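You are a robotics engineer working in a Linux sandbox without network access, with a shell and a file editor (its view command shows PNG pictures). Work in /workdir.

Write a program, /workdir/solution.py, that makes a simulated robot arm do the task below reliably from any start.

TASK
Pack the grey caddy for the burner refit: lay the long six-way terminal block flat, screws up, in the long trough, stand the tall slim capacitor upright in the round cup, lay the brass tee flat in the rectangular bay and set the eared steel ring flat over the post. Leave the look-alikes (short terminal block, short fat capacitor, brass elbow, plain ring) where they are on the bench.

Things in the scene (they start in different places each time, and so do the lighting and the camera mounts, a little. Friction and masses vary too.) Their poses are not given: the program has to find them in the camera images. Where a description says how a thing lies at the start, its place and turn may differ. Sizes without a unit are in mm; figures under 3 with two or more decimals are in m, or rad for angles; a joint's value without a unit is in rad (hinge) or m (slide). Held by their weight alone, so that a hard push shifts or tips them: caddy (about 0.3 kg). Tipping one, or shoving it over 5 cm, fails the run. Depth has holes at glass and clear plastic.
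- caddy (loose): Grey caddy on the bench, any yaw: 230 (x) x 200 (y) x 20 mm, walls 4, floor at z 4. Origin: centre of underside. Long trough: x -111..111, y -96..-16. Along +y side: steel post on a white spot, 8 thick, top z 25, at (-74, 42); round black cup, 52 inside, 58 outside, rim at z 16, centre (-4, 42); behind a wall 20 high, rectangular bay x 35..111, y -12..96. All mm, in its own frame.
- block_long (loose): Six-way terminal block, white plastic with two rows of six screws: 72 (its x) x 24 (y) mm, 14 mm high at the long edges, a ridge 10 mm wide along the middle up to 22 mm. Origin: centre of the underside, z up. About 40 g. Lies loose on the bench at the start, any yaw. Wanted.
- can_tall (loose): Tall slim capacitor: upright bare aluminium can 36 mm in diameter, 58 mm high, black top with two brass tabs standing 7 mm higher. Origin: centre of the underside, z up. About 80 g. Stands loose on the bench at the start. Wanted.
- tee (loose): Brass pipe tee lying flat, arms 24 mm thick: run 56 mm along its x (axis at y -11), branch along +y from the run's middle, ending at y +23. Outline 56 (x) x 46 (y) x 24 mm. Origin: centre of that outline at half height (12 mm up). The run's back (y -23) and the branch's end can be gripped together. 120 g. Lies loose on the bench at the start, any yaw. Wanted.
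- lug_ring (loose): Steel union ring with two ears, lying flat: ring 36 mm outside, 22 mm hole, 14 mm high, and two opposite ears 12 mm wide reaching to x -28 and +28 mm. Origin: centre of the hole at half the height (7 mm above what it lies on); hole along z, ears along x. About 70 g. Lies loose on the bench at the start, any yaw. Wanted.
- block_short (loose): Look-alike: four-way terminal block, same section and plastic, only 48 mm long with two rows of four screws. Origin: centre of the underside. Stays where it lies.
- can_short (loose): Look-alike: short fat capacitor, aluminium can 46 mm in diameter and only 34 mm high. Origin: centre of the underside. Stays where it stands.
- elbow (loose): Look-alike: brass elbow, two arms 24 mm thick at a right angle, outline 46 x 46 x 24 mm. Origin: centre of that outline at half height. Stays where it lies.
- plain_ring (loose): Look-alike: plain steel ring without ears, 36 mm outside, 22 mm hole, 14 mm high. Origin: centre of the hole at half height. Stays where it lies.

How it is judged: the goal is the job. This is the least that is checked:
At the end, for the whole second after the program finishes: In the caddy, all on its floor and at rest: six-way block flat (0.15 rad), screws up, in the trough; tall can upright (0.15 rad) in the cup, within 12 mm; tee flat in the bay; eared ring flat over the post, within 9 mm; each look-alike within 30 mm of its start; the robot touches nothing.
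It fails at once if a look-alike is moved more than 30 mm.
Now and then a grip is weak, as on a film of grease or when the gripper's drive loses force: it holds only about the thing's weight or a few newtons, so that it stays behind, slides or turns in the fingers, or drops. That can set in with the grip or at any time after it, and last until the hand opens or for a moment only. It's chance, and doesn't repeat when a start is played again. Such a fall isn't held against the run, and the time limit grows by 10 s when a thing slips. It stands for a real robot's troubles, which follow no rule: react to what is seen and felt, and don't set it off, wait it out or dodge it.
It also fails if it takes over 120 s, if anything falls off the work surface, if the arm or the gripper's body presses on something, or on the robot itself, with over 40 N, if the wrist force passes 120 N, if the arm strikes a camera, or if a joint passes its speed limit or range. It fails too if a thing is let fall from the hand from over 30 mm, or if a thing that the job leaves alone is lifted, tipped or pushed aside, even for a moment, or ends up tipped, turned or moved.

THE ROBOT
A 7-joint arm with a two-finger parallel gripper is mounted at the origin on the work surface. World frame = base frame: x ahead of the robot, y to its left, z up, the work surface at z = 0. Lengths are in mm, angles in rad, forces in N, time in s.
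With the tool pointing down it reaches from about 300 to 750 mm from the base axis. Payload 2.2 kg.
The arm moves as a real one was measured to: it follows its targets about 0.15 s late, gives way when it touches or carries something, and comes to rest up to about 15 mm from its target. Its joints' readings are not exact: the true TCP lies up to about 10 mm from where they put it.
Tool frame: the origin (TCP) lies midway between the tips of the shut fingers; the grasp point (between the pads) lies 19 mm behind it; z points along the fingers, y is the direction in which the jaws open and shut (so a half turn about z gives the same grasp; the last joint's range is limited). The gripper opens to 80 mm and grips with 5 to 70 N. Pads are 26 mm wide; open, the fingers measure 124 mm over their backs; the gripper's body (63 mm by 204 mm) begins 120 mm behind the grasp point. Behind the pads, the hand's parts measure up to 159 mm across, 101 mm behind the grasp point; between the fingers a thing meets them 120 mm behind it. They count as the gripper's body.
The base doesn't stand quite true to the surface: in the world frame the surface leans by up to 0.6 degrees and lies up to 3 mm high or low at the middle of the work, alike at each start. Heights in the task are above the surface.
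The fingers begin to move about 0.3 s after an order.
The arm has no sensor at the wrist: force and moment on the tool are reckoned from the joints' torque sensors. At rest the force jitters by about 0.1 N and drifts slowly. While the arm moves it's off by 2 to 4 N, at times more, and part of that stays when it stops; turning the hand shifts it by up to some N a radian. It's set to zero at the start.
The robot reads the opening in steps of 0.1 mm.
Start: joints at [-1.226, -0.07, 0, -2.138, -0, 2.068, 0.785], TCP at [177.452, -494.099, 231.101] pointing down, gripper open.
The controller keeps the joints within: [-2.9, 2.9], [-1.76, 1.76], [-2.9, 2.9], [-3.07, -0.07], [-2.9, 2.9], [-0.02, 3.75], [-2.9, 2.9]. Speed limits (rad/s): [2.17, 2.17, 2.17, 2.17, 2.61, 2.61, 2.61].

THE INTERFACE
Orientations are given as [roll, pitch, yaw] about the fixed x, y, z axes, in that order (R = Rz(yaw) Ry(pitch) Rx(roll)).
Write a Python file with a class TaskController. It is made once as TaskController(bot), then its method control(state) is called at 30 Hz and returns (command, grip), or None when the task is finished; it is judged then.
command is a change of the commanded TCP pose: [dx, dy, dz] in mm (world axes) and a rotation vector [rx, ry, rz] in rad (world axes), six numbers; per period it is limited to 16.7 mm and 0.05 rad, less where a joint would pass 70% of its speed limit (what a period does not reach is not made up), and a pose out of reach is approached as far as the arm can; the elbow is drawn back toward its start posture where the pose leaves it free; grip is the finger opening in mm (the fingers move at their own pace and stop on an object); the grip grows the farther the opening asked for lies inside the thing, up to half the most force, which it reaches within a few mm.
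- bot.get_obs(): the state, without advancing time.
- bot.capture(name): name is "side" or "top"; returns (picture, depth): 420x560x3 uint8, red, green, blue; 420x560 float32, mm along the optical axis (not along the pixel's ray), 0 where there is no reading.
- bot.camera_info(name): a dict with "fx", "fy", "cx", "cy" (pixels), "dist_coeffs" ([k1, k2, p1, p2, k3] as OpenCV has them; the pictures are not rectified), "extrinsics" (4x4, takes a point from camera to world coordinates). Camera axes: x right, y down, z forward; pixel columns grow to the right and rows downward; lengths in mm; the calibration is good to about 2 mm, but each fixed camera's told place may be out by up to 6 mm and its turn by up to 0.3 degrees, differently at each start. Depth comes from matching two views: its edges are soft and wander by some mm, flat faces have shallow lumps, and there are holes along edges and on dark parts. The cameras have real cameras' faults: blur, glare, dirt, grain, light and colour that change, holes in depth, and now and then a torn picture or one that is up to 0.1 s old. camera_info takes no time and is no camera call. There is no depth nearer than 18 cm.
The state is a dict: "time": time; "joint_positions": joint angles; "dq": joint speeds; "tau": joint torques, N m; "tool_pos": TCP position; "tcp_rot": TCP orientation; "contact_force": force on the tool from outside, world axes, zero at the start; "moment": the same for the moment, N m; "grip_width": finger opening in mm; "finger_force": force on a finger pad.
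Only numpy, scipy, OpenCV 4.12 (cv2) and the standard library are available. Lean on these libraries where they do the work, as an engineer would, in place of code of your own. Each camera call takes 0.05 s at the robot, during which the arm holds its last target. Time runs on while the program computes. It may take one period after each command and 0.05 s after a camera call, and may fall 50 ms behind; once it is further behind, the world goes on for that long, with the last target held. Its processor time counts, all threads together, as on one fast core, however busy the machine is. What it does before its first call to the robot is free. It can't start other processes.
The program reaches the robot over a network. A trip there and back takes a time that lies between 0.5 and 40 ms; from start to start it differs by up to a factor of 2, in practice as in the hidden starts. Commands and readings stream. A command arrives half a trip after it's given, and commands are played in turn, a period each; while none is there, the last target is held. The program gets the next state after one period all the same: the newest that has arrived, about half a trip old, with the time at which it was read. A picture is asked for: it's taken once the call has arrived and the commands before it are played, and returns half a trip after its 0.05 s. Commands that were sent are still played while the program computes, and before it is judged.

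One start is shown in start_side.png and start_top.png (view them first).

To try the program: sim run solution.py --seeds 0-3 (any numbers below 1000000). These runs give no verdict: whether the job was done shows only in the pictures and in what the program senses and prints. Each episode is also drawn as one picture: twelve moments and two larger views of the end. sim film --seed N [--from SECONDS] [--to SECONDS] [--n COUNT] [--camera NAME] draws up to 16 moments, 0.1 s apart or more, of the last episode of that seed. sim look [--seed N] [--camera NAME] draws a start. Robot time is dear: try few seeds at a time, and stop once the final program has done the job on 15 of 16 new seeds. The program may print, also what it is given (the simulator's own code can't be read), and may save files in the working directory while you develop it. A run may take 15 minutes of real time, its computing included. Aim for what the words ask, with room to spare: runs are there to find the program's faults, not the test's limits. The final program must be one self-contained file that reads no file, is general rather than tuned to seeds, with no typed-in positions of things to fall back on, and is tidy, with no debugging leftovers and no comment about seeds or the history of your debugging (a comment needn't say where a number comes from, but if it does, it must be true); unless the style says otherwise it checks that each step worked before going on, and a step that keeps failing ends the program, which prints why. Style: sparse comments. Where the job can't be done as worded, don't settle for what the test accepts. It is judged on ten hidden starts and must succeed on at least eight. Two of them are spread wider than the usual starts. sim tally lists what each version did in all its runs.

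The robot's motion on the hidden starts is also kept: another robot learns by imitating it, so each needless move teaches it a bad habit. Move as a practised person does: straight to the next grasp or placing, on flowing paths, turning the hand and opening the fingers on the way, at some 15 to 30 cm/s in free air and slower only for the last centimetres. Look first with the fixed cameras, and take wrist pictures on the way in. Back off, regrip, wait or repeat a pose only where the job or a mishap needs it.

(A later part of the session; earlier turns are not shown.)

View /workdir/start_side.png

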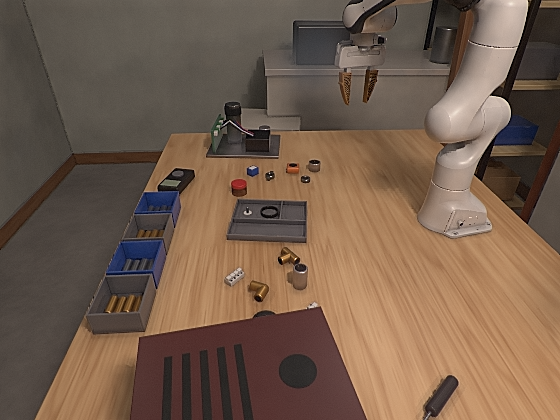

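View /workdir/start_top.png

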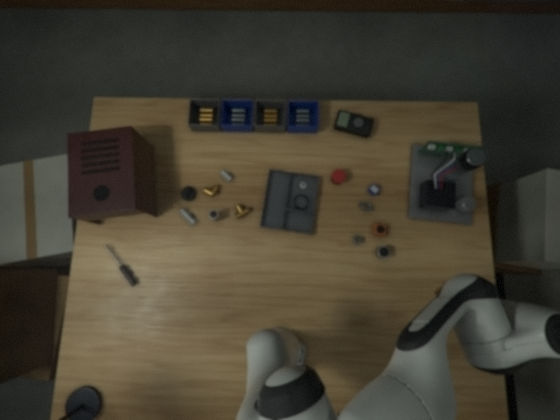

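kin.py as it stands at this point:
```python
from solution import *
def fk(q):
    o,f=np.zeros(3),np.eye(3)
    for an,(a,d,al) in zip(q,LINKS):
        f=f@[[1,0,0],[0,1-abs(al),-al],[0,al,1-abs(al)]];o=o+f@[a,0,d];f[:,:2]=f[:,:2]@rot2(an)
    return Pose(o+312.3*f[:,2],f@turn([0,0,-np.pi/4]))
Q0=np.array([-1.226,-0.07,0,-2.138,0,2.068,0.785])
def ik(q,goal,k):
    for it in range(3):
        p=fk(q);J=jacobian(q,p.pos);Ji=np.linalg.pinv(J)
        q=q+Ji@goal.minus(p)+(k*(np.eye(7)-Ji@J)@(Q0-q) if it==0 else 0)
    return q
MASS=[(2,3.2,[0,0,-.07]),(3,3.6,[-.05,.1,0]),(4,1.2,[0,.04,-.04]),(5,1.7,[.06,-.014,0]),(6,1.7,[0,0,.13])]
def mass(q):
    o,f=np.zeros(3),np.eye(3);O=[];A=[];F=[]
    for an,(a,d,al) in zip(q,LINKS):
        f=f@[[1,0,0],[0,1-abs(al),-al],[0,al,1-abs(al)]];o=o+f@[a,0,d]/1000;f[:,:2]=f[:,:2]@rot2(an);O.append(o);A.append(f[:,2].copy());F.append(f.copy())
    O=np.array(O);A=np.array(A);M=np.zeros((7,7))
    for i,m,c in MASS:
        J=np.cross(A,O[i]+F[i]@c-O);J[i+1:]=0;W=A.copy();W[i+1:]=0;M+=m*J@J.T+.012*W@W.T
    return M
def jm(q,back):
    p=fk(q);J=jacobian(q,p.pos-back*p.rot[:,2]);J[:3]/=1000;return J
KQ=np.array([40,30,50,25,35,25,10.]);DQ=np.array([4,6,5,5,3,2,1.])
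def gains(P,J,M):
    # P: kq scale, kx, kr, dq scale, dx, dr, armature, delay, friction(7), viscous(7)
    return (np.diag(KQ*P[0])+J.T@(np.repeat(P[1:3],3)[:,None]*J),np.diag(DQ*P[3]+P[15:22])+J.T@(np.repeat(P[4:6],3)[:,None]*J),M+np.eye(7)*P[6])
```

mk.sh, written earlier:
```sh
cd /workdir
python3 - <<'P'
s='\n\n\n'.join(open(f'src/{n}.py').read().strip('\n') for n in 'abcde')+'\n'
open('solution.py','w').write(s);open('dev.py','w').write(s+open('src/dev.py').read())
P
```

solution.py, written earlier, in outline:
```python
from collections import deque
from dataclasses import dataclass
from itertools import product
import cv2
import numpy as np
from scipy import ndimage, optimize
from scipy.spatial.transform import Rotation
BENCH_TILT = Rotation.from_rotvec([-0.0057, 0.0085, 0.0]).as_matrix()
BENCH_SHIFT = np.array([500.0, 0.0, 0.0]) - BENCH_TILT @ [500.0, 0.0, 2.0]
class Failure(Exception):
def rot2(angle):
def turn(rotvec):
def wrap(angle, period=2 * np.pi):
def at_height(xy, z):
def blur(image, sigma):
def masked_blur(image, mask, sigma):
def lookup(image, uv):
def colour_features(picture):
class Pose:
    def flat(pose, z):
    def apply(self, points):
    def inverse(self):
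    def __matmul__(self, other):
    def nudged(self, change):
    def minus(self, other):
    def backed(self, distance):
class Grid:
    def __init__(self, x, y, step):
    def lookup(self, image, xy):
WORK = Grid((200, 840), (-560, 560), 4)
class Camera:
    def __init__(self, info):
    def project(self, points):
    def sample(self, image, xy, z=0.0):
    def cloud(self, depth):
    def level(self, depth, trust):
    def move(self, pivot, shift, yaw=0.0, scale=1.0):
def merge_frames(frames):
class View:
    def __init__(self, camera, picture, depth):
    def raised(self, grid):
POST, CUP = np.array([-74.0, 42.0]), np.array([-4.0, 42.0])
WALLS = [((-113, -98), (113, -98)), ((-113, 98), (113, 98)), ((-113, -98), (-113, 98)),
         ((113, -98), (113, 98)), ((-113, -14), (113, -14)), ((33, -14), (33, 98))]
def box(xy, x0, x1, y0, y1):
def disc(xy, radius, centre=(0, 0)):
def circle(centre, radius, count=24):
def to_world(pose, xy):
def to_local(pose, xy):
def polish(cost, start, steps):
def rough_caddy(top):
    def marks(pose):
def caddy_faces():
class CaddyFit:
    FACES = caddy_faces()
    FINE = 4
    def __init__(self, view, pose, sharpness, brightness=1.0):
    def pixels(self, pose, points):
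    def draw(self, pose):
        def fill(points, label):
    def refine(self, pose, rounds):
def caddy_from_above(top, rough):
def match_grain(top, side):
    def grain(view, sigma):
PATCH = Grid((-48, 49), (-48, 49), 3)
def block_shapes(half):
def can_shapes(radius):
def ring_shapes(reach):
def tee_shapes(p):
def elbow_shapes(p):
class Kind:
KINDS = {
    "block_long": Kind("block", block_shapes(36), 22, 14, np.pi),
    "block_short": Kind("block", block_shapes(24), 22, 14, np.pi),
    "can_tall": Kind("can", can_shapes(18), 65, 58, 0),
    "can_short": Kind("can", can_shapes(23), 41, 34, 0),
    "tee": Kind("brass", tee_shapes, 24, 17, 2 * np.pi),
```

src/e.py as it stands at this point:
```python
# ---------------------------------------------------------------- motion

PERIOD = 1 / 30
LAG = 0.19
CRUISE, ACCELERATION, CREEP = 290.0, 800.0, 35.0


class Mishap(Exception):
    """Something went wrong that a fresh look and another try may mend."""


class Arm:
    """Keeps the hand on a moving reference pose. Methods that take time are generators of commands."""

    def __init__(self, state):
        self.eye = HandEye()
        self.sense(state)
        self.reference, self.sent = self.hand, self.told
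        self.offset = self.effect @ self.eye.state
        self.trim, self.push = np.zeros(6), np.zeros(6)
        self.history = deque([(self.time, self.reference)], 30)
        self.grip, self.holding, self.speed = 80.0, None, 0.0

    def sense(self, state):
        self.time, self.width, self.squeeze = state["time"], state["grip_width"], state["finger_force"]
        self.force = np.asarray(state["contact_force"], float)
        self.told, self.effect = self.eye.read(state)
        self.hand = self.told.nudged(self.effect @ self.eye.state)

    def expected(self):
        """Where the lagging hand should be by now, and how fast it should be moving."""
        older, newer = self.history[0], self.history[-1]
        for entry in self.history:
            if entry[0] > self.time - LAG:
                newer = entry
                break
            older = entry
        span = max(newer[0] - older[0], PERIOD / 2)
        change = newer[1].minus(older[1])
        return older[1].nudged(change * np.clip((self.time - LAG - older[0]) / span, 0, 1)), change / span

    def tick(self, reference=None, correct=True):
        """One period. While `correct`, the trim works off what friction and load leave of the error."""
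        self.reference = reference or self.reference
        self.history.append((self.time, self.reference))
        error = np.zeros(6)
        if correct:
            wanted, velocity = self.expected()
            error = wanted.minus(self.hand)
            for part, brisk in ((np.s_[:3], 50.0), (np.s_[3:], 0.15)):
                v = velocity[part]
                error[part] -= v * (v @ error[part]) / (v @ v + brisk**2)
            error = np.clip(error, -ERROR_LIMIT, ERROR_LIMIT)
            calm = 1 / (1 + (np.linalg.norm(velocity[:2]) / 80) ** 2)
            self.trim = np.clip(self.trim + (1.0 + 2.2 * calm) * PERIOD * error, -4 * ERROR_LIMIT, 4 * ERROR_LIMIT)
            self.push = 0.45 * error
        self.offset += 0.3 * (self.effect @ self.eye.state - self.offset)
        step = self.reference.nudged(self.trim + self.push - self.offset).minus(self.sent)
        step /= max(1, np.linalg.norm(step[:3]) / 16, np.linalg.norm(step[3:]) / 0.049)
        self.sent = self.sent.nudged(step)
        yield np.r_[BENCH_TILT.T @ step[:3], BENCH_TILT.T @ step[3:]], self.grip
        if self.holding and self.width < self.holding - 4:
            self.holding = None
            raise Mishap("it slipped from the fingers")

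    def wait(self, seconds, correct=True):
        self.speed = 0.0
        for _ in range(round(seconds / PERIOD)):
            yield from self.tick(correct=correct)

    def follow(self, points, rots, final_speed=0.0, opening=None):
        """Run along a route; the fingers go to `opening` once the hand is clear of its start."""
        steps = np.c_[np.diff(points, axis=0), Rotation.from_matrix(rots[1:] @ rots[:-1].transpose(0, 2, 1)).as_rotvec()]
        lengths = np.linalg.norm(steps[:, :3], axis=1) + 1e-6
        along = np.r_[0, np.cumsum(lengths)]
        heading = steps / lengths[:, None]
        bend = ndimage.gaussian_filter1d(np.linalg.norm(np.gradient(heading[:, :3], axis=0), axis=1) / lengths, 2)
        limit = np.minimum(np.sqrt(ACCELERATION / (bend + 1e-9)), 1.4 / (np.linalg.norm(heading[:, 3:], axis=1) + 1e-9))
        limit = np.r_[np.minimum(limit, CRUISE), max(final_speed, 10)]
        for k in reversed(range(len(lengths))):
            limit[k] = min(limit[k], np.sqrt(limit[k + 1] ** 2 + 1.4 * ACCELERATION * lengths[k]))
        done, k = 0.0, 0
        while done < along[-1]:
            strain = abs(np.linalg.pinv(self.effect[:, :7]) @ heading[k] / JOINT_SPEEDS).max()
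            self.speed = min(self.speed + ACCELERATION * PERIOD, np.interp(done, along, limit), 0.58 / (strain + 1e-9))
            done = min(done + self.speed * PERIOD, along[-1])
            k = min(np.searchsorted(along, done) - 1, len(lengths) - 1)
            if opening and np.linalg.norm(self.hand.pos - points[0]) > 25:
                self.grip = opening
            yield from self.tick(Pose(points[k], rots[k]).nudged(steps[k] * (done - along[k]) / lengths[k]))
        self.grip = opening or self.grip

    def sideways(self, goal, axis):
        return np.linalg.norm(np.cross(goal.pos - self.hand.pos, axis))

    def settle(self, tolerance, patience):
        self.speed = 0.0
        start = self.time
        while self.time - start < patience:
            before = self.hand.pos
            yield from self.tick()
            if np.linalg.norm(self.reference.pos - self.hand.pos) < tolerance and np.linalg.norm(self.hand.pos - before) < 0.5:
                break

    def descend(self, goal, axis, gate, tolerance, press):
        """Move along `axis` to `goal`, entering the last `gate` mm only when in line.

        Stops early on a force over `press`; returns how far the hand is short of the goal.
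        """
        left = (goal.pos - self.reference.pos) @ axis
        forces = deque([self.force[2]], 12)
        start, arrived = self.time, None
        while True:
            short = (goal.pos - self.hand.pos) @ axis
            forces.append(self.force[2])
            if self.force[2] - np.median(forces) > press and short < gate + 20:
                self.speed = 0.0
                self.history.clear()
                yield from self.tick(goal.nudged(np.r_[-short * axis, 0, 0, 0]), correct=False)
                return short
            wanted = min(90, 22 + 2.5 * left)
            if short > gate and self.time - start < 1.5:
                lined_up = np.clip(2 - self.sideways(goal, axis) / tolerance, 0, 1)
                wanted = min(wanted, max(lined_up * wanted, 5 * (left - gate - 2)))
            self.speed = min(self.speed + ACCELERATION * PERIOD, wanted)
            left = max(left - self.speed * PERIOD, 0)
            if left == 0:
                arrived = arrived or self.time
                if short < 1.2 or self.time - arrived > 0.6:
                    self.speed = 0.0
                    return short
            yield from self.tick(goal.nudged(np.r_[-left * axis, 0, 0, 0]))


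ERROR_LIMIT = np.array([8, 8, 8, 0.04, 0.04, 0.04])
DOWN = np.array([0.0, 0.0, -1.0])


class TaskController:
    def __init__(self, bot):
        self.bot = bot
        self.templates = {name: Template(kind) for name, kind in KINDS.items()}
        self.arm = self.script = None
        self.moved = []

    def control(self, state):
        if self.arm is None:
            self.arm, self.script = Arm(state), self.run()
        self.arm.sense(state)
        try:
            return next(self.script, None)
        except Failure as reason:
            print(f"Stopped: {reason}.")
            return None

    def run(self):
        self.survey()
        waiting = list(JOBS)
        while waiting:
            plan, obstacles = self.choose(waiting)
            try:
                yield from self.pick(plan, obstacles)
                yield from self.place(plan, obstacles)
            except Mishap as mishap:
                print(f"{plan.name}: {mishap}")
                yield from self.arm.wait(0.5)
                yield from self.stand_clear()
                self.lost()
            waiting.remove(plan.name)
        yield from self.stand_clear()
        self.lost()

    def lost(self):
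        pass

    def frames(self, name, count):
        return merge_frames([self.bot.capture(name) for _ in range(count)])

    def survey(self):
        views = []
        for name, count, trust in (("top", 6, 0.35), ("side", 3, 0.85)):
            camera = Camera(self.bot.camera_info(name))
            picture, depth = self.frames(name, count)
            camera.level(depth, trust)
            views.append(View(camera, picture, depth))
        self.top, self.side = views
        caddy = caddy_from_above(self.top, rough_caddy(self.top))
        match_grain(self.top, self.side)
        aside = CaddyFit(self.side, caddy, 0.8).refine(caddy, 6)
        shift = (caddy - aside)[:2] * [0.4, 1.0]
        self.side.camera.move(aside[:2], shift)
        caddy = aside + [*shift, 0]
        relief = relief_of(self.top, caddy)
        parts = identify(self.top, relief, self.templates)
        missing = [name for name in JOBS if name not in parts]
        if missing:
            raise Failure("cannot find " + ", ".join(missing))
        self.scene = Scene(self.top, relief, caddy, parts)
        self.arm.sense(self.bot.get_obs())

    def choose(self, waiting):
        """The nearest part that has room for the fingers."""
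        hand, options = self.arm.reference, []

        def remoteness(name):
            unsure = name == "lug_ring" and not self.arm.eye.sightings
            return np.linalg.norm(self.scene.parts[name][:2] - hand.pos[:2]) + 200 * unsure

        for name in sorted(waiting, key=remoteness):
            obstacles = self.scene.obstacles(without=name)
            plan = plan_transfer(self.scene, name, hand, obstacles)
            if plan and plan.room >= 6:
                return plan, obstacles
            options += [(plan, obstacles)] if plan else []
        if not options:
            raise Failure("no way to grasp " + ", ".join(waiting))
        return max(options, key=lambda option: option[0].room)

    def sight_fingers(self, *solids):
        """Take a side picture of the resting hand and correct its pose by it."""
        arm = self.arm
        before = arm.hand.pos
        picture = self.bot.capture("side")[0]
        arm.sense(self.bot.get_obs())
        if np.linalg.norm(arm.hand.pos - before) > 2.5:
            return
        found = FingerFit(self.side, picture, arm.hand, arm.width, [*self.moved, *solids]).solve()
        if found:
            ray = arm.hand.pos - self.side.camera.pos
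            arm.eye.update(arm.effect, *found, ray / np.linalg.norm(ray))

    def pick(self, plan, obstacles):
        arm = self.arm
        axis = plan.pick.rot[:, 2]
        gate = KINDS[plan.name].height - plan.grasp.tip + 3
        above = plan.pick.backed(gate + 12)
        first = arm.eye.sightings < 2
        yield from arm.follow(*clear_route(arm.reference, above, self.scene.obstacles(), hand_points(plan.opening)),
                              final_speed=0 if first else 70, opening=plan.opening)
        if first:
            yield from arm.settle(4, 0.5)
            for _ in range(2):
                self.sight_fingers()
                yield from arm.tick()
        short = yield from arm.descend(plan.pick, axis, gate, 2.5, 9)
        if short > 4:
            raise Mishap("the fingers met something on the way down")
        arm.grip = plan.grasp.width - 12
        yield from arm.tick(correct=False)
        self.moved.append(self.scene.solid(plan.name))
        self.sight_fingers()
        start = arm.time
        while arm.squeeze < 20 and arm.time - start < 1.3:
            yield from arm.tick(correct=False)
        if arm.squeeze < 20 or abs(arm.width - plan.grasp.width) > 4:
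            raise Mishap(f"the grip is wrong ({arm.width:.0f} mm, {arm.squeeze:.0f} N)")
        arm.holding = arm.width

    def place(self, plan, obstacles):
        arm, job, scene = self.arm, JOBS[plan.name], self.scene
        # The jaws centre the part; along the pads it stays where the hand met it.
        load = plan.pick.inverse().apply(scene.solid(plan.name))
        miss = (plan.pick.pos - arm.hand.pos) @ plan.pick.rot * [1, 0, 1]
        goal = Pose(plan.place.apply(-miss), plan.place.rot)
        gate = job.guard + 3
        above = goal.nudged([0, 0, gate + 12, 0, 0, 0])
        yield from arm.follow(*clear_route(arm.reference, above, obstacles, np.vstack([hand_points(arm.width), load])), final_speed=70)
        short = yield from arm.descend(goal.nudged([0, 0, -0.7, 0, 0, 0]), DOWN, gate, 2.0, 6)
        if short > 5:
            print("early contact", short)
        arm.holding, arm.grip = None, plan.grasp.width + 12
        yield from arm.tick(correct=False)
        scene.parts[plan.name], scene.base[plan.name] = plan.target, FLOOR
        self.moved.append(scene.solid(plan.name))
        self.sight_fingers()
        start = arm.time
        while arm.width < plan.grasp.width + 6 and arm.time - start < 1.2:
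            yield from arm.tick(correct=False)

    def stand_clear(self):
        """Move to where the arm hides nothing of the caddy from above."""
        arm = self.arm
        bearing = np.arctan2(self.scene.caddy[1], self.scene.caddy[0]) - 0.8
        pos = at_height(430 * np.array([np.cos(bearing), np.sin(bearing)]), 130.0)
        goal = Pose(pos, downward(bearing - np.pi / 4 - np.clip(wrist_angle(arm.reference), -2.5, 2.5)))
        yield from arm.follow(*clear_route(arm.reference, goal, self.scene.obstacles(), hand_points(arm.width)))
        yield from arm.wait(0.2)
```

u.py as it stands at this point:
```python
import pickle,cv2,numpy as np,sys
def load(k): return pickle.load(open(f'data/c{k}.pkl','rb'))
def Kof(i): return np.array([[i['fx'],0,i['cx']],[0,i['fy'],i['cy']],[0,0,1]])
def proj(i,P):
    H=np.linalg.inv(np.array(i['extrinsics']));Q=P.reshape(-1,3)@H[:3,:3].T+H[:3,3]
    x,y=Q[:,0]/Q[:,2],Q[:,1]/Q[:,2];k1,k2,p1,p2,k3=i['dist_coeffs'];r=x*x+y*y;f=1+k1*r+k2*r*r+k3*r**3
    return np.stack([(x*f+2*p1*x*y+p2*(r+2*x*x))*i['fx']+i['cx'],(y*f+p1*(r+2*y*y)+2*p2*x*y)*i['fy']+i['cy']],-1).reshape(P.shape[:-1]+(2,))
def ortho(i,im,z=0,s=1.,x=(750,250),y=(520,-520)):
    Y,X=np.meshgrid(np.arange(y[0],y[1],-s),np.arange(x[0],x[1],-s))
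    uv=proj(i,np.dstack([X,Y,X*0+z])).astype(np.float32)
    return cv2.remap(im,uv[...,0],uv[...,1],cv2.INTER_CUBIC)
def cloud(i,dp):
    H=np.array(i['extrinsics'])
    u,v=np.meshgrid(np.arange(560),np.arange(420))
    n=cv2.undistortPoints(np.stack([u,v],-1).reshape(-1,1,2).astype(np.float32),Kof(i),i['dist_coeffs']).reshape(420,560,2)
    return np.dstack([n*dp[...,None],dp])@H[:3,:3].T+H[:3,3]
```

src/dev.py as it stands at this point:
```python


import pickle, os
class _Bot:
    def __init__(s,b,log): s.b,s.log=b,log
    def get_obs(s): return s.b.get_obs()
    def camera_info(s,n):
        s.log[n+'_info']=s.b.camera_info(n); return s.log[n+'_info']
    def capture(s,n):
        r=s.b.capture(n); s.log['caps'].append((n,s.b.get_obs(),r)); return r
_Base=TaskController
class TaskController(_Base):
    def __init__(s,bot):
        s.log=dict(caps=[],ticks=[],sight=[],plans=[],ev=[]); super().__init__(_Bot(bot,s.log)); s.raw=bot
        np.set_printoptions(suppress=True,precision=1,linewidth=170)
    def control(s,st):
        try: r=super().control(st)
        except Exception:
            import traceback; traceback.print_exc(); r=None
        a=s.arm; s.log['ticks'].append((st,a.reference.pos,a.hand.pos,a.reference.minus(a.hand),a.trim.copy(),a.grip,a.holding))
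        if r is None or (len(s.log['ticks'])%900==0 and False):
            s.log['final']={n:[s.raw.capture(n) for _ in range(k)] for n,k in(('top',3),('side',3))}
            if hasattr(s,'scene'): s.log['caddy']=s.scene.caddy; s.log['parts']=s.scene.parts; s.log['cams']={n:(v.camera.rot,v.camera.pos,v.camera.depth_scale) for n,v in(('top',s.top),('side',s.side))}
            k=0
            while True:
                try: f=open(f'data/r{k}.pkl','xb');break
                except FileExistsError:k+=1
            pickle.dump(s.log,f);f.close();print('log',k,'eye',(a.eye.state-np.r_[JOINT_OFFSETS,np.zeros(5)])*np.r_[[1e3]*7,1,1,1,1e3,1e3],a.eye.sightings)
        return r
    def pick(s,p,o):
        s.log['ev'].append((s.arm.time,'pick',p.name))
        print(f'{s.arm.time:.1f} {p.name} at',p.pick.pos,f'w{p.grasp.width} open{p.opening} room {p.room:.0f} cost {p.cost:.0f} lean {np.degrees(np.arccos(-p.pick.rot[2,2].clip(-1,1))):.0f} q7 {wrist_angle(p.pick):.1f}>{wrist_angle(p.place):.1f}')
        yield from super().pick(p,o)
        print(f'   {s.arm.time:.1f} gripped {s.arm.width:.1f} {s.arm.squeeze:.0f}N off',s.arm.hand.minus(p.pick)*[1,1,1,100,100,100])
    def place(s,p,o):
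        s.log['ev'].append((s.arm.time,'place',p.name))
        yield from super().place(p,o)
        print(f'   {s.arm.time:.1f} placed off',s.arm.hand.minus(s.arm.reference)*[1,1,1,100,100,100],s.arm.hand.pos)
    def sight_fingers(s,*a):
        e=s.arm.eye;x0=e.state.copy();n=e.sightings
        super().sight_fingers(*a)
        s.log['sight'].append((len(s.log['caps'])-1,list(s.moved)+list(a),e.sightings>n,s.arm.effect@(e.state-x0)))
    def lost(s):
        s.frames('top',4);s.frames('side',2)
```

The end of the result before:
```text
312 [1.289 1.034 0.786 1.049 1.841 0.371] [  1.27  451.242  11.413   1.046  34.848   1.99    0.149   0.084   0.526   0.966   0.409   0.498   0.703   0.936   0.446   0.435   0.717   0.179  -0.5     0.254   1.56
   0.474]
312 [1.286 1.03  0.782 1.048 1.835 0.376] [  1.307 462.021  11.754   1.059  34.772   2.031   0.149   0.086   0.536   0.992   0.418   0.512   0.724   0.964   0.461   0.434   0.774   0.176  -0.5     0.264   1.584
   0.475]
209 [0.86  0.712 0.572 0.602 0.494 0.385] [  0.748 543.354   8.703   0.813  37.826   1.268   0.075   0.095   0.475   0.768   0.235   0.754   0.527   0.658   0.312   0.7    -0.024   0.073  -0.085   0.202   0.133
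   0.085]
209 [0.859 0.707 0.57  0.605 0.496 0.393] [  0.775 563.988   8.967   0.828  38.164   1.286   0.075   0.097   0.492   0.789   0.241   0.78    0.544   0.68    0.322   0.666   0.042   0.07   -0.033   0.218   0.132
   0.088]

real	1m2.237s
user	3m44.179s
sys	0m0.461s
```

```bash
cd /workdir; export OMP_NUM_THREADS=1 OPENBLAS_NUM_THREADS=1; python3 - <<'E'
s=open('src/e.py').read()
a=s.index("PERIOD =");b=s.index("    def wait(")
s=s[:a]+'''PERIOD = 1 / 30
CRUISE, ACCELERATION = 290.0, 800.0
DOWN = np.array([0.0, 0.0, -1.0])

# The arm acts like springs and dampers at its joints and at its flange, with dry friction.
# SI units, fitted to its recorded motion.
DELAY = 0.1
JOINT_SPRINGS = np.array([30.5, 23.0, 38.0, 19.0, 26.5, 19.0, 7.6])
JOINT_DAMPERS = np.array([4.0, 4.9, 4.2, 4.0, 2.7, 1.8, 0.9])
JOINT_FRICTION = np.array([0.48, 0.78, 0.24, 0.77, 0.53, 0.67, 0.32])
FLANGE_SPRINGS, FLANGE_DAMPERS = np.repeat([550.0, 8.8], 3), np.repeat([38.0, 1.28], 3)
FLANGE_MASSES, JOINT_INERTIAS = np.repeat([4.0, 0.01], 3), np.array([0.4, 0.6, 0.4, 0.15, 0.08, 0.08, 0.08])
TUNE = dict(w=22, kp=0.3, ki=3.0, ki0=1.0, fr=0.9, play=0.003, m=1.0, nudge=2.0)


class Mishap(Exception):
    """Something went wrong that a fresh look and another try may mend."""


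class Arm:
    """Keeps the hand on a moving reference pose. Methods that take time are generators of commands."""

    ERROR_LIMIT = np.array([8, 8, 8, 0.04, 0.04, 0.04])

    def __init__(self, state):
        self.eye = HandEye()
        self.sense(state)
        self.sent, self.offset = self.told, self.effect @ self.eye.state
        self.trim, self.push, self.drag = np.zeros(6), np.zeros(6), np.zeros(7)
        self.grip, self.holding = 80.0, None
        self.halt(self.hand)

    def halt(self, pose):
        self.reference = self.smooth = pose
        self.velocity, self.speed = np.zeros(6), 0.0
        self.history = deque([(self.time, pose, self.velocity)], 10)

    def sense(self, state):
        self.time, self.width, self.squeeze = state["time"], state["grip_width"], state["finger_force"]
        self.force = np.asarray(state["contact_force"], float)
        self.told, self.effect = self.eye.read(state)
        self.hand = self.told.nudged(self.effect @ self.eye.state)

    def tracking_error(self):
        """How far the hand is off its path; being a little early or late on it does not count."""
        stamp, pose, velocity = min(self.history, key=lambda entry: abs(entry[0] + DELAY - self.time))
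        error = pose.nudged(velocity * np.clip(self.time - DELAY - stamp, -PERIOD, PERIOD)).minus(self.hand)
        for part, brisk in ((np.s_[:3], 50.0), (np.s_[3:], 0.15)):
            v = velocity[part]
            error[part] -= v * (v @ error[part]) / (v @ v + brisk**2)
        return np.clip(error, -self.ERROR_LIMIT, self.ERROR_LIMIT)

    def lead(self, acceleration, error):
        """How far the target must run ahead of the hand to overcome friction, damping and inertia."""
        tip = self.effect[:, :7]
        flange = np.vstack([tip[:3] + np.cross(-207 * self.told.rot[:, 2], tip[3:].T).T * -1, tip[3:] * 1000]) / 1000
        inverse = np.linalg.pinv(tip)
        rates = inverse @ self.velocity
        self.drag = np.clip(self.drag + (rates + TUNE["nudge"] * inverse @ error) * PERIOD / TUNE["play"], -1, 1)

        def total(at_joints, at_flange):
            return np.diag(at_joints) + flange.T @ (at_flange[:, None] * flange)

        torque = (TUNE["fr"] * JOINT_FRICTION * self.drag + total(JOINT_DAMPERS, FLANGE_DAMPERS) @ rates
                  + TUNE["m"] * total(JOINT_INERTIAS, FLANGE_MASSES) @ inverse @ acceleration)
        return tip @ np.linalg.solve(total(JOINT_SPRINGS, FLANGE_SPRINGS), torque)

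    def tick(self, reference=None, correct=True):
        """One period. While `correct`, feedback works off the error that is left."""
        self.reference = reference or self.reference
        w = TUNE["w"]
        acceleration = (w**2 * self.reference.minus(self.smooth) - (2 * w + w**2 * PERIOD) * self.velocity) / (1 + w * PERIOD) ** 2
        self.velocity = self.velocity + acceleration * PERIOD
        self.smooth = self.smooth.nudged(self.velocity * PERIOD)
        self.history.append((self.time, self.smooth, self.velocity))
        error = np.zeros(6)
        if correct:
            error = self.tracking_error()
            calm = 1 / (1 + (np.linalg.norm(self.velocity[:2]) / 80) ** 2)
            self.trim = np.clip(self.trim + (TUNE["ki0"] + (TUNE["ki"] - TUNE["ki0"]) * calm) * PERIOD * error, -3 * self.ERROR_LIMIT, 3 * self.ERROR_LIMIT)
            self.push = TUNE["kp"] * error
        self.offset += 0.3 * (self.effect @ self.eye.state - self.offset)
        step = self.smooth.nudged(self.lead(acceleration, error) + self.trim + self.push - self.offset).minus(self.sent)
        step /= max(1, np.linalg.norm(step[:3]) / 16, np.linalg.norm(step[3:]) / 0.049,
                    abs(np.linalg.pinv(self.effect[:, :7]) @ step / JOINT_SPEEDS).max() / (0.66 * PERIOD))
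        self.sent = self.sent.nudged(step)
        yield np.r_[BENCH_TILT.T @ step[:3], BENCH_TILT.T @ step[3:]], self.grip
        if self.holding and self.width < self.holding - 5:
            self.holding = None
            raise Mishap("it slipped from the fingers")

'''+s[b:]
s=s.replace("np.cross(-207 * self.told.rot[:, 2], tip[3:].T).T * -1","np.cross(tip[3:].T, -207 * self.told.rot[:, 2]).T")
s=s.replace('''                self.speed = 0.0
                self.history.clear()
                yield from self.tick(goal.nudged(np.r_[-short * axis, 0, 0, 0]), correct=False)
''','''                self.halt(goal.nudged(np.r_[-short * axis, 0, 0, 0]))
''')
s=s.replace('''ERROR_LIMIT = np.array([8, 8, 8, 0.04, 0.04, 0.04])
DOWN = np.array([0.0, 0.0, -1.0])


class Task''','class Task')
s=s.replace("abs(arm.width - plan.grasp.width) > 4","not -8 < arm.width - plan.grasp.width < 3").replace("arm.grip = plan.grasp.width - 12","arm.grip = plan.grasp.width - 16")
open('src/e.py','w').write(s)
E
sh mk.sh
cat > off.py <<'E'
import solution
from kin import *
import pickle,sys,copy
from multiprocessing import Pool
np.set_printoptions(suppress=True,precision=1,linewidth=170,floatmode='fixed')
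P=np.array([0.76,550,8.8,0.82,38,1.28,0.075,0.095,0.48,0.78,0.24,0.77,0.53,0.67,0.32,0.68,0,0.07,-0.06,0.21,0.13,0.087])
class B:
    def __init__(s,k):
        s.d=pickle.load(open(f'data/c{k}.pkl','rb'));s.n=0;s.q=s.d['st']['joint_positions'].copy();s.v=np.zeros(7);s.fr=np.zeros(7);s.qc=s.q.copy();s.cmd=fk(s.q);s.t=0;s.T=[-1,0];s.C=[s.qc,s.qc];s.w=80;s.g=[80]*9;s.obj=0
        r=np.random.default_rng(k);s.P=P*r.uniform(.88,1.12,22);s.P[7]=r.uniform(.08,.125);s.maxv=0
    def capture(s,n):s.n+=1;return s.d[n][s.n%len(s.d[n])]
    def camera_info(s,n):return s.d[n+'_info']
    def get_obs(s):
        p=fk(s.q);return dict(time=s.t,joint_positions=s.q.copy(),dq=s.v.copy(),tool_pos=p.pos,tcp_rot=Rotation.from_matrix(p.rot).as_euler('xyz'),contact_force=np.zeros(3),grip_width=s.w,finger_force=35. if s.w<=s.obj else 0.)
    def step(s,c,g):
        s.cmd=s.cmd.nudged(c);q=s.qc
        for it in range(2):
            p=fk(q);J=jacobian(q,p.pos);Ji=np.linalg.pinv(J);q=q+Ji@s.cmd.minus(p)+(np.eye(7)-Ji@J)[:,2]*-q[2]*.03*(it==0)
        s.qc=q;s.C=s.C[-9:]+[q];s.T=s.T[-9:]+[s.t+1e-6];s.g.append(g);s.w=max(s.w+np.clip(s.g.pop(0)-s.w,-3,3),s.obj)
        K,D,M=gains(s.P,jm(s.q,207),mass(s.q));dt=1/120;A=np.linalg.inv(M+dt*D);C=np.array(s.C);F=s.P[8:15]
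        for _ in range(4):
            u=np.array([np.interp(s.t+dt/2-s.P[7],s.T,C[:,j]) for j in range(7)]);w=A@(M@s.v+dt*(K@(u-s.q)-s.fr))
            for _ in range(2):
              for j in range(7):
                nf=min(max(s.fr[j]+w[j]/A[j,j]/dt,-F[j]),F[j]);w-=A[:,j]*(nf-s.fr[j])*dt;s.fr[j]=nf
            s.v=w;s.q=s.q+w*dt;s.t+=dt;s.maxv=max(s.maxv,abs(w/JOINT_SPEEDS).max())
CACHE={}
class T(TaskController):
    def sight_fingers(s,*a):s.arm.eye.sightings+=1
    def survey(s):
        f=f'data/s{s.k}.pkl'
        try:s.scene=pickle.load(open(f,'rb'))
        except FileNotFoundError:super().survey();pickle.dump(s.scene,open(f,'wb'))
    def pick(s,p,o):
        s.bot.obj=p.grasp.width-3;yield from super().pick(p,o);s.ev.append((len(s.tr),p.pick))
    def place(s,p,o):
        yield from super().place(p,o);s.ev.append((len(s.tr),Pose(s.arm.reference.pos,-np.eye(3)*[1,1,1])));s.bot.obj=0
    def check(s,*a):
        return [];yield
def one(a):
    k,tune=a;getattr(solution,'TUNE',{}).update(tune);b=B(k);c=T(b);c.k=k;c.tr=[];c.ev=[];cm=[]
    while True:
        r=c.control(b.get_obs())
        if r is None:break
        c.tr.append(c.arm.hand.pos);b.step(*r);cm.append(r[0])
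    tr=np.array(c.tr);M=[]
    for i,p in c.ev:
        d=tr-p.pos;h=-d@p.rot[:,2];lat=np.linalg.norm(np.cross(d,p.rot[:,2]),axis=1)
        j0=i-np.argmax(h[:i][::-1]>22);j1=i+np.argmax(h[i:]>15);j2=i+np.argmax(h[i:]>25)
        M.append([lat[j0:i].max(),lat[i-1],abs(h[i-1]),np.linalg.norm(np.cross(tr[i:j1]-tr[i],p.rot[:,2]),axis=1).max(),np.linalg.norm(np.cross(tr[i:j2]-tr[i],p.rot[:,2]),axis=1).max()])
    return np.array(M),b.t,b.maxv,np.abs(np.diff(np.array(cm)[:,:3],axis=0)).mean(),tr
if __name__=='__main__':
  base=dict(getattr(solution,'TUNE',{}))
  with Pool(4) as pool:
    for t in eval(sys.argv[1]):
        R=pool.map(one,[(k,{**base,**t}) for k in (0,1,2,3,5,6,8,24)]);M=np.vstack([r[0] for r in R])
        print(t,'mean',M.mean(0),'max',M.max(0),'T %.1f v %.2f jit %.2f'%(np.mean([r[1] for r in R]),max(r[2] for r in R),np.mean([r[3] for r in R])))
E
time python3 off.py "[{},dict(m=0),dict(fr=.6),dict(fr=1.1),dict(nudge=0),dict(nudge=5),dict(play=.001),dict(play=.008),dict(kp=.8),dict(ki=1.5),dict(ki=5,kp=.6),dict(w=14)]"
```

```text
{} mean [2.0 1.3 0.6 2.6 3.0] max [3.8 2.8 2.1 5.4 7.3] T 27.5 v 0.60 jit 0.34
{'m': 0} mean [5.1 1.7 1.5 2.1 2.7] max [11.4  4.1  3.8  5.3  5.8] T 28.4 v 0.67 jit 0.33
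{'fr': 0.6} mean [1.9 1.2 0.6 4.6 5.2] max [4.2 3.1 1.7 6.1 7.4] T 27.9 v 0.60 jit 0.29
{'fr': 1.1} mean [2.5 1.3 0.6 1.6 2.3] max [4.8 4.6 1.8 5.0 7.4] T 27.6 v 0.60 jit 0.37
{'nudge': 0} mean [2.2 1.4 0.6 2.3 2.8] max [5.4 3.4 1.9 3.5 5.8] T 27.7 v 0.60 jit 0.33
{'nudge': 5} mean [1.9 1.3 0.6 2.5 2.9] max [3.6 2.6 1.5 4.4 5.4] T 27.4 v 0.61 jit 0.35
{'play': 0.001} mean [1.9 1.2 0.6 2.4 2.8] max [4.3 2.9 2.0 4.8 5.9] T 27.4 v 0.60 jit 0.40
{'play': 0.008} mean [2.3 1.2 0.7 3.1 3.3] max [4.6 3.4 2.5 4.9 5.4] T 27.8 v 0.61 jit 0.30
{'kp': 0.8} mean [2.5 1.5 0.8 3.3 3.6] max [ 6.7  4.2  2.7  9.1 10.6] T 27.7 v 0.59 jit 0.38
{'ki': 1.5} mean [1.9 1.3 0.8 2.5 2.9] max [3.6 3.1 2.0 4.4 5.6] T 27.4 v 0.60 jit 0.34
{'ki': 5, 'kp': 0.6} mean [3.0 1.9 0.8 3.2 3.7] max [ 6.3  5.7  3.4 10.1 10.1] T 27.8 v 0.60 jit 0.37
{'w': 14} mean [1.7 1.1 0.4 2.6 3.2] max [4.3 2.5 1.3 4.7 6.8] T 28.7 v 0.58 jit 0.27

real	2m24.367s
user	8m47.573s
sys	0m2.993s
```

```bash
cd /workdir; export OMP_NUM_THREADS=1 OPENBLAS_NUM_THREADS=1; python3 - <<'E'
s=open('src/e.py').read()
s=s.replace("TUNE = dict(w=22, kp=0.3, ki=3.0, ki0=1.0, fr=0.9, play=0.003, m=1.0, nudge=2.0)","TUNE = dict(w=17, kp=0.2, ki=2.2, ki0=1.0, fr=1.0, play=0.002, m=1.0, nudge=4.0)")
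s=s.replace("                yield from self.arm.wait(0.5)\n","                self.arm.grip = plan.opening\n                yield from self.arm.wait(0.6)\n")
open('src/e.py','w').write(s)
s=open('src/dev.py').read()
s=s.replace("append((n,s.b.get_obs(),r))","append((n,s.b.get_obs(),(r[0],(r[1]*8).clip(0,65535).astype(np.uint16))))")
s=s.replace("            s.log['final']={n:[s.raw.capture(n) for _ in range(k)] for n,k in(('top',3),('side',3))}\n","            s.log['final']=s.raw.capture('side')[0]\n")
s=s.replace("s.log['ev'].append((s.arm.time,'pick',p.name))","s.log['ev'].append((s.arm.time,'pick',p.name,p.pick.pos,p.place.pos))")
s=s.replace("a.holding))","a.holding,a.sent.pos,a.sent.rot))")
s=s.replace("            pickle.dump(s.log,f)","            s.log['caps']=s.log['caps'][:50];pickle.dump(s.log,f)")
open('src/dev.py','w').write(s)
E
sed -i 's/g,hold in/g,hold,*_ in/' tk.py; rm data/r0.pkl; sh mk.sh; sim run dev.py --seeds 2-9 | grep -v drawn
```

```text
seed 2: ran (31.91 s, 0.75 s of it while the program computed)
  peaks (forces smoothed over 0.04 s; joint_speed as a share of its limit): {'wrist_N': 6.95, 'joint_speed': 0.45}
  printed:
    1.2 tee at [ 295.  -307.7    3. ] w46 open66 room 39 cost 3 lean 0 q7 -0.9>-0.0
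       5.3 gripped 43.5 35N off [ 0.9 -0.5 -0.5  0.2  0.1 -0.2]
       8.0 placed off [ 0.8 -0.6  0.3 -0.5 -0.2  0.1] [ 481.1 -119.2    6.1]
    8.0 block_long at [ 583.6 -394.6    3. ] w24 open44 room 23 cost 1 lean 0 q7 -0.4>0.2
       11.1 gripped 21.5 35N off [-0.2 -0.3  0.7 -0.4  0.1  0.2]
       14.4 placed off [ 0.7 -0.   0.6 -0.2 -0.1  0.2] [488.4   3.1   7.6]
    14.4 can_tall at [568.4 241.1  20. ] w36 open56 room 22 cost 0 lean 0 q7 0.1>0.1
       17.8 gripped 33.4 35N off [ 1.4 -1.3 -0.6 -0.8 -0.4 -0. ]
       20.7 placed off [ 0.   0.3  0.8  0.3 -0.3  0. ] [544.5 -76.6  23.5]
    20.7 lug_ring at [398.4 303.3   2.5] w36 open56 room 31 cost 1 lean 0 q7 -0.4>0.1
       24.2 gripped 32.1 23N off [ 0.7 -0.1 -0.7 -0.3 -0.3  0.3]
       27.5 placed off [ 0.8  1.3  0.4  0.8 -0.3  0. ] [604.  -37.4   5.5]
    log 1 eye [ 0.   0.4 -0.   0.1 -0.   0.2 -0.1  2.8  4.4 -0.1 -1.4 -0.8] 9
seed 3: ran (30.93 s, 0.73 s of it while the program computed)
  peaks (forces smoothed over 0.04 s; joint_speed as a share of its limit): {'wrist_N': 6.2, 'joint_speed': 0.45}
  printed:
    1.2 can_tall at [ 536.6 -242.    20. ] w36 open56 room 56 cost 0 lean 0 q7 0.9>1.0
       5.3 gripped 33.4 35N off [-0.7 -1.9  0.1 -1.   0.4  0.1]
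       8.3 placed off [ 1.4 -1.7  0.3 -1.2 -0.7  0.2] [588.  128.1  23.7]
    8.3 block_long at [411.9 199.    3. ] w24 open44 room 39 cost 1 lean 0 q7 0.3>0.3
       11.3 gripped 21.7 35N off [ 0.7  0.1 -1.3 -0.3  0.1  0. ]
       14.3 placed off [ 0.4  0.5  0.5  0.4 -0.1 -0.2] [639.   47.4   5.6]
    14.3 tee at [614.1 366.9   3. ] w46 open66 room 39 cost 0 lean 0 q7 0.4>0.5
       17.5 gripped 43.6 35N off [-0.6  0.3  0.4  0.2  0.1 -0.5]
       20.1 placed off [ 0.8  1.1  0.1  0.5 -0.  -0.3] [654.  168.9  11.4]
    20.1 lug_ring at [ 430.2 -203.4    2.5] w36 open56 room 21 cost 0 lean 0 q7 0.5>0.4
       23.6 gripped 31.4 25N off [ 0.6  0.2 -1.5  0.4 -0.1 -0.2]
       26.7 placed off [-0.  -0.6  0.7 -0.4 -0.3  0.1] [526.  95.   5.]
    log 2 eye [-0.1 -0.2 -0.   0.1 -0.  -0.  -0.  -1.8 -2.   0.1  0.3  0.2] 7
seed 4: ran (31.04 s, 0.8 s of it while the program computed)
  peaks (forces smoothed over 0.04 s; joint_speed as a share of its limit): {'wrist_N': 3.89, 'joint_speed': 0.41}
  printed:
    1.3 tee at [ 403.8 -202.1    3. ] w46 open66 room 51 cost 1 lean 0 q7 1.2>0.2
       5.2 gripped 43.3 35N off [-0.1 -0.5  0.6 -0.4  0.2  0.1]
       7.9 placed off [ 0.6 -1.   0.2 -0.5 -0.4  0.2] [510.5 -40.8   7.1]
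    7.9 can_tall at [440.7 214.9  20. ] w36 open56 room 52 cost 0 lean 0 q7 0.2>0.3
       11.3 gripped 33.4 35N off [ 0.8 -0.5 -0.3 -0.5 -0.2  0.3]
       13.9 placed off [ 0.   0.2  0.6  0.1 -0.3 -0. ] [577.   -2.8  23.5]
    13.9 block_long at [502.9 296.1   3. ] w24 open44 room 37 cost 2 lean 0 q7 -0.4>0.4
       17.3 gripped 21.5 35N off [ 1.4 -1.2 -0.1 -0.8 -0.6  0.1]
       20.0 placed off [ 0.3  0.4  0.6  0.2 -0.1 -0.1] [525.6  80.8   6.8]
    20.0 lug_ring at [303.6 323.    2.5] w36 open56 room 158 cost 1 lean 0 q7 0.9>0.3
       23.2 gripped 32.1 22N off [-0.1 -0.1  0.2 -0.1 -0.2  0.3]
       26.6 placed off [ 0.   0.5  0.7  0.2 -0.2  0.4] [638.3  31.1   6.7]
    log 0 eye [-0.7  0.3 -0.7 -0.4  0.  -0.2  0.1 -2.9 -1.5 -0.  -2.  -1.8] 9
seed 5: ran (34.63 s, 0.78 s of it while the program computed)
  peaks (forces smoothed over 0.04 s; joint_speed as a share of its limit): {'wrist_N': 4.18, 'joint_speed': 0.45}
  printed:
    1.2 can_tall at [ 398.1 -227.    20. ] w36 open56 room 50 cost 0 lean 0 q7 0.8>1.0
       5.3 gripped 33.4 35N off [-0.3 -0.1  0.5 -0.3  0.1  0.1]
       8.3 placed off [ 0.4 -1.5  0.3 -0.2 -0.3  0.3] [698.3 -53.7  24. ]
    8.3 block_long at [570.6 255.9   3. ] w24 open44 room 41 cost 2 lean 0 q7 -0.2>-1.1
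       11.8 gripped 21.5 35N off [ 0.   2.8 -0.4  1.2  0.7 -0. ]
       15.1 placed off [ 0.7 -0.3  0.4 -0.  -0.2 -0.1] [603.5 -75.6   6.3]
    15.1 tee at [592.4 361.7   3. ] w46 open66 room 17 cost 3 lean 0 q7 0.2>-1.2
       18.7 gripped 43.3 35N off [ 0.3  0.8  0.5 -0.2 -0.3 -0. ]
       22.4 placed off [ 0.1  0.2  0.6  0.1 -0.2  0. ] [ 715.2 -126.3    7.4]
    22.4 lug_ring at [428.8 348.3   2.5] w36 open56 room 38 cost 1 lean 0 q7 -1.7>-1.0
       26.5 gripped 32.1 22N off [ 1.8 -1.3 -0.5 -0.9 -1.   0.2]
       29.9 placed off [ 0.4  1.9  0.3  0.1 -0.3 -0.7] [683.3  16.1   5.7]
    log 3 eye [-0.5  0.6 -0.4 -0.2 -0.2 -0.1 -0.1 -3.5  3.1 -0.1 -3.3 -1.9] 8
seed 6: ran (29.43 s, 0.69 s of it while the program computed)
  peaks (forces smoothed over 0.04 s; joint_speed as a share of its limit): {'wrist_N': 7.34, 'joint_speed': 0.51}
  printed:
    1.2 tee at [ 328.3 -285.2    3. ] w46 open66 room 89 cost 1 lean 0 q7 0.8>1.7
       4.8 gripped 43.5 35N off [ 0.8 -0.8 -0.2  0.1  0.2  0. ]
       8.2 placed off [ 0.   0.7  0.1  0.2 -0.3 -0.9] [571.5  80.1   6.2]
    8.2 lug_ring at [601.1 249.    2.5] w36 open56 room 39 cost 1 lean 0 q7 1.4>1.9
       10.8 gripped 32.1 23N off [-0.5  1.5 -0.2  1.3  0.6 -0.2]
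       13.2 placed off [ 0.4  0.8 -0.4  0.   0.  -0.1] [466.5 185.4   6.1]
    13.2 can_tall at [495.2 411.1  20. ] w36 open56 room 16 cost 1 lean 0 q7 2.5>2.3
       16.5 gripped 33.4 35N off [ 0.4 -0.5  0.1 -0.2 -0.2  0. ]
       19.3 placed off [ 1.1  0.5  0.2  0.2 -0.1 -0.2] [517.5 134.5  24.3]
    19.3 block_long at [ 557.8 -180.6    3. ] w24 open44 room 59 cost 1 lean 0 q7 2.6>1.7
       22.6 gripped 21.5 35N off [ 1.   2.4 -0.4  1.3 -0.7 -0.2]
       25.5 placed off [ 0.5 -0.5  0.5 -0.2 -0.1  0.1] [448.5  63.8   6.4]
    log 4 eye [ 0.9 -0.   1.   0.2  0.1  0.  -0.  -3.2  1.3  0.   3.2  1.5] 8
seed 7: ran (34.08 s, 0.44 s of it while the program computed)
  peaks (forces smoothed over 0.04 s; joint_speed as a share of its limit): {'wrist_N': 6.63, 'joint_speed': 0.39}
  printed:
    0.9 block_long at [ 596.1 -326.7    3. ] w24 open44 room 16 cost 1 lean 0 q7 0.4>-0.6
       5.0 gripped 21.7 35N off [ 0.4  0.9 -0.7  0.6 -0.3 -1.5]
       8.1 placed off [ 1.3 -0.6 -0.1 -1.  -0.1 -0.3] [548.1  15.9   5.5]
    8.1 can_tall at [577.9 302.1  20. ] w36 open56 room 18 cost 1 lean 0 q7 -0.3>-0.1
       11.6 gripped 33.4 35N off [-1.7  1.7 -0.4  1.2  0.5 -0.1]
       14.4 placed off [-0.1  1.1  0.1  0.4 -0.3  0.1] [645.1   7.3  23.8]
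    14.4 tee at [514.2 436.1   3. ] w46 open66 room 14 cost 1 lean 0 q7 0.1>-0.7
       18.2 gripped 43.3 35N off [-0.1  0.4  0.   0.2  0.  -0.3]
       22.1 placed off [ 0.5  1.1  0.3  0.5 -0.3  0. ] [632.6 -69.6   7.2]
    22.1 lug_ring at [ 485.3 -429.1    2.5] w36 open56 room 20 cost 2 lean 0 q7 0.5>-0.5
       25.4 gripped 32.1 25N off [-1.4 -2.6 -1.4 -1.2  1.3  0.3]
       29.4 placed off [0.  2.6 0.3 1.7 0.1 0.1] [655.1  76.5   4.7]
    log 6 eye [ 0.4 -0.   0.4 -0.1 -0.  -0.1 -0.  -6.2  1.4 -0.   1.3  0. ] 8
seed 8: ran (29.35 s, 0.76 s of it while the program computed)
  peaks (forces smoothed over 0.04 s; joint_speed as a share of its limit): {'wrist_N': 8.04, 'joint_speed': 0.44}
  printed:
    1.2 tee at [ 504.6 -203.7    3. ] w46 open66 room 22 cost 2 lean 0 q7 1.9>2.3
       5.1 gripped 43.3 35N off [ 0.5 -2.4 -0.1 -1.1  0.4  0.3]
       8.0 placed off [ 0.7  0.3  1.  -0.1 -0.2  0.3] [409.5  69.    7.1]
    8.0 block_long at [358. 264.   3.] w24 open44 room 56 cost 0 lean 0 q7 2.4>2.2
       10.7 gripped 21.5 35N off [ 0.9  0.4  0.2 -0.2 -0.4  0.5]
       13.6 placed off [ 0.1  0.4  0.5  0.2 -0.2 -0.2] [520.7  23.3   7. ]
    13.6 can_tall at [ 608.9 -214.7   20. ] w36 open56 room 42 cost 0 lean 0 q7 2.3>2.4
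       16.9 gripped 33.4 35N off [ 0.7  1.7 -0.1  0.9 -0.4 -0.4]
       19.7 placed off [ 1.7  0.6  0.4  0.1 -0.2 -0.1] [428.   -1.4  24.6]
    19.7 lug_ring at [ 456.4 -282.6    2.5] w36 open56 room 55 cost 1 lean 0 q7 2.6>2.0
       22.9 gripped 31.9 35N off [ 0.4  1.2 -0.3  0.5 -0.5 -0.1]
       25.6 placed off [ 0.5 -0.2  0.7 -0.2 -0.1  0.1] [442.8 -70.9   6.3]
    log 5 eye [-0.6  0.  -0.6 -0.3 -0.  -0.3 -0.   0.9 -2.9  0.  -1.8 -1.4] 10
seed 9: ran (30.72 s, 0.72 s of it while the program computed)
  peaks (forces smoothed over 0.04 s; joint_speed as a share of its limit): {'wrist_N': 2.84, 'joint_speed': 0.44}
  printed:
    1.2 block_long at [ 410.7 -320.1    3. ] w24 open44 room 22 cost 2 lean 0 q7 0.2>-0.9
       4.7 gripped 21.5 35N off [-0.  -1.3  0.2 -0.4  0.4 -0.1]
       8.2 placed off [ 1.9  2.6 -0.2  1.1 -0.  -1.1] [614.9  42.3   6.3]
    8.2 can_tall at [ 556.7 -153.4   20. ] w36 open56 room 39 cost 0 lean 0 q7 -0.8>-0.7
       11.5 gripped 33.4 35N off [ 0.   0.3  0.5 -0.1  0.   0.3]
       14.0 placed off [ 1.   0.   0.8 -0.1 -0.2  0. ] [518.1  19.8  24.7]
    14.0 tee at [446.5 251.6   3. ] w46 open66 room 42 cost 3 lean 0 q7 -2.0>-0.8
       17.4 gripped 42.5 35N off [ 0.4 -0.7 -0.2 -0.5 -0.3  0.2]
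       20.3 placed off [ 0.6  0.8  1.2  0.4 -0.3 -0. ] [504.8  96.    7.3]
    20.3 lug_ring at [487.8 354.3   2.5] w36 open56 room 21 cost 0 lean 0 q7 -0.8>-1.0
       23.2 gripped 29.9 35N off [ 0.8 -1.  -0.3 -0.5 -0.6  0.1]
       26.7 placed off [ 2.1  0.7  0.6  0.5 -0.3 -0.2] [531.  -50.1   6. ]
    log 7 eye [ 0.1  0.   0.2  0.3  0.1  0.3  0.1  4.3  5.1 -0.1 -0.7  1.4] 7
8 run
```

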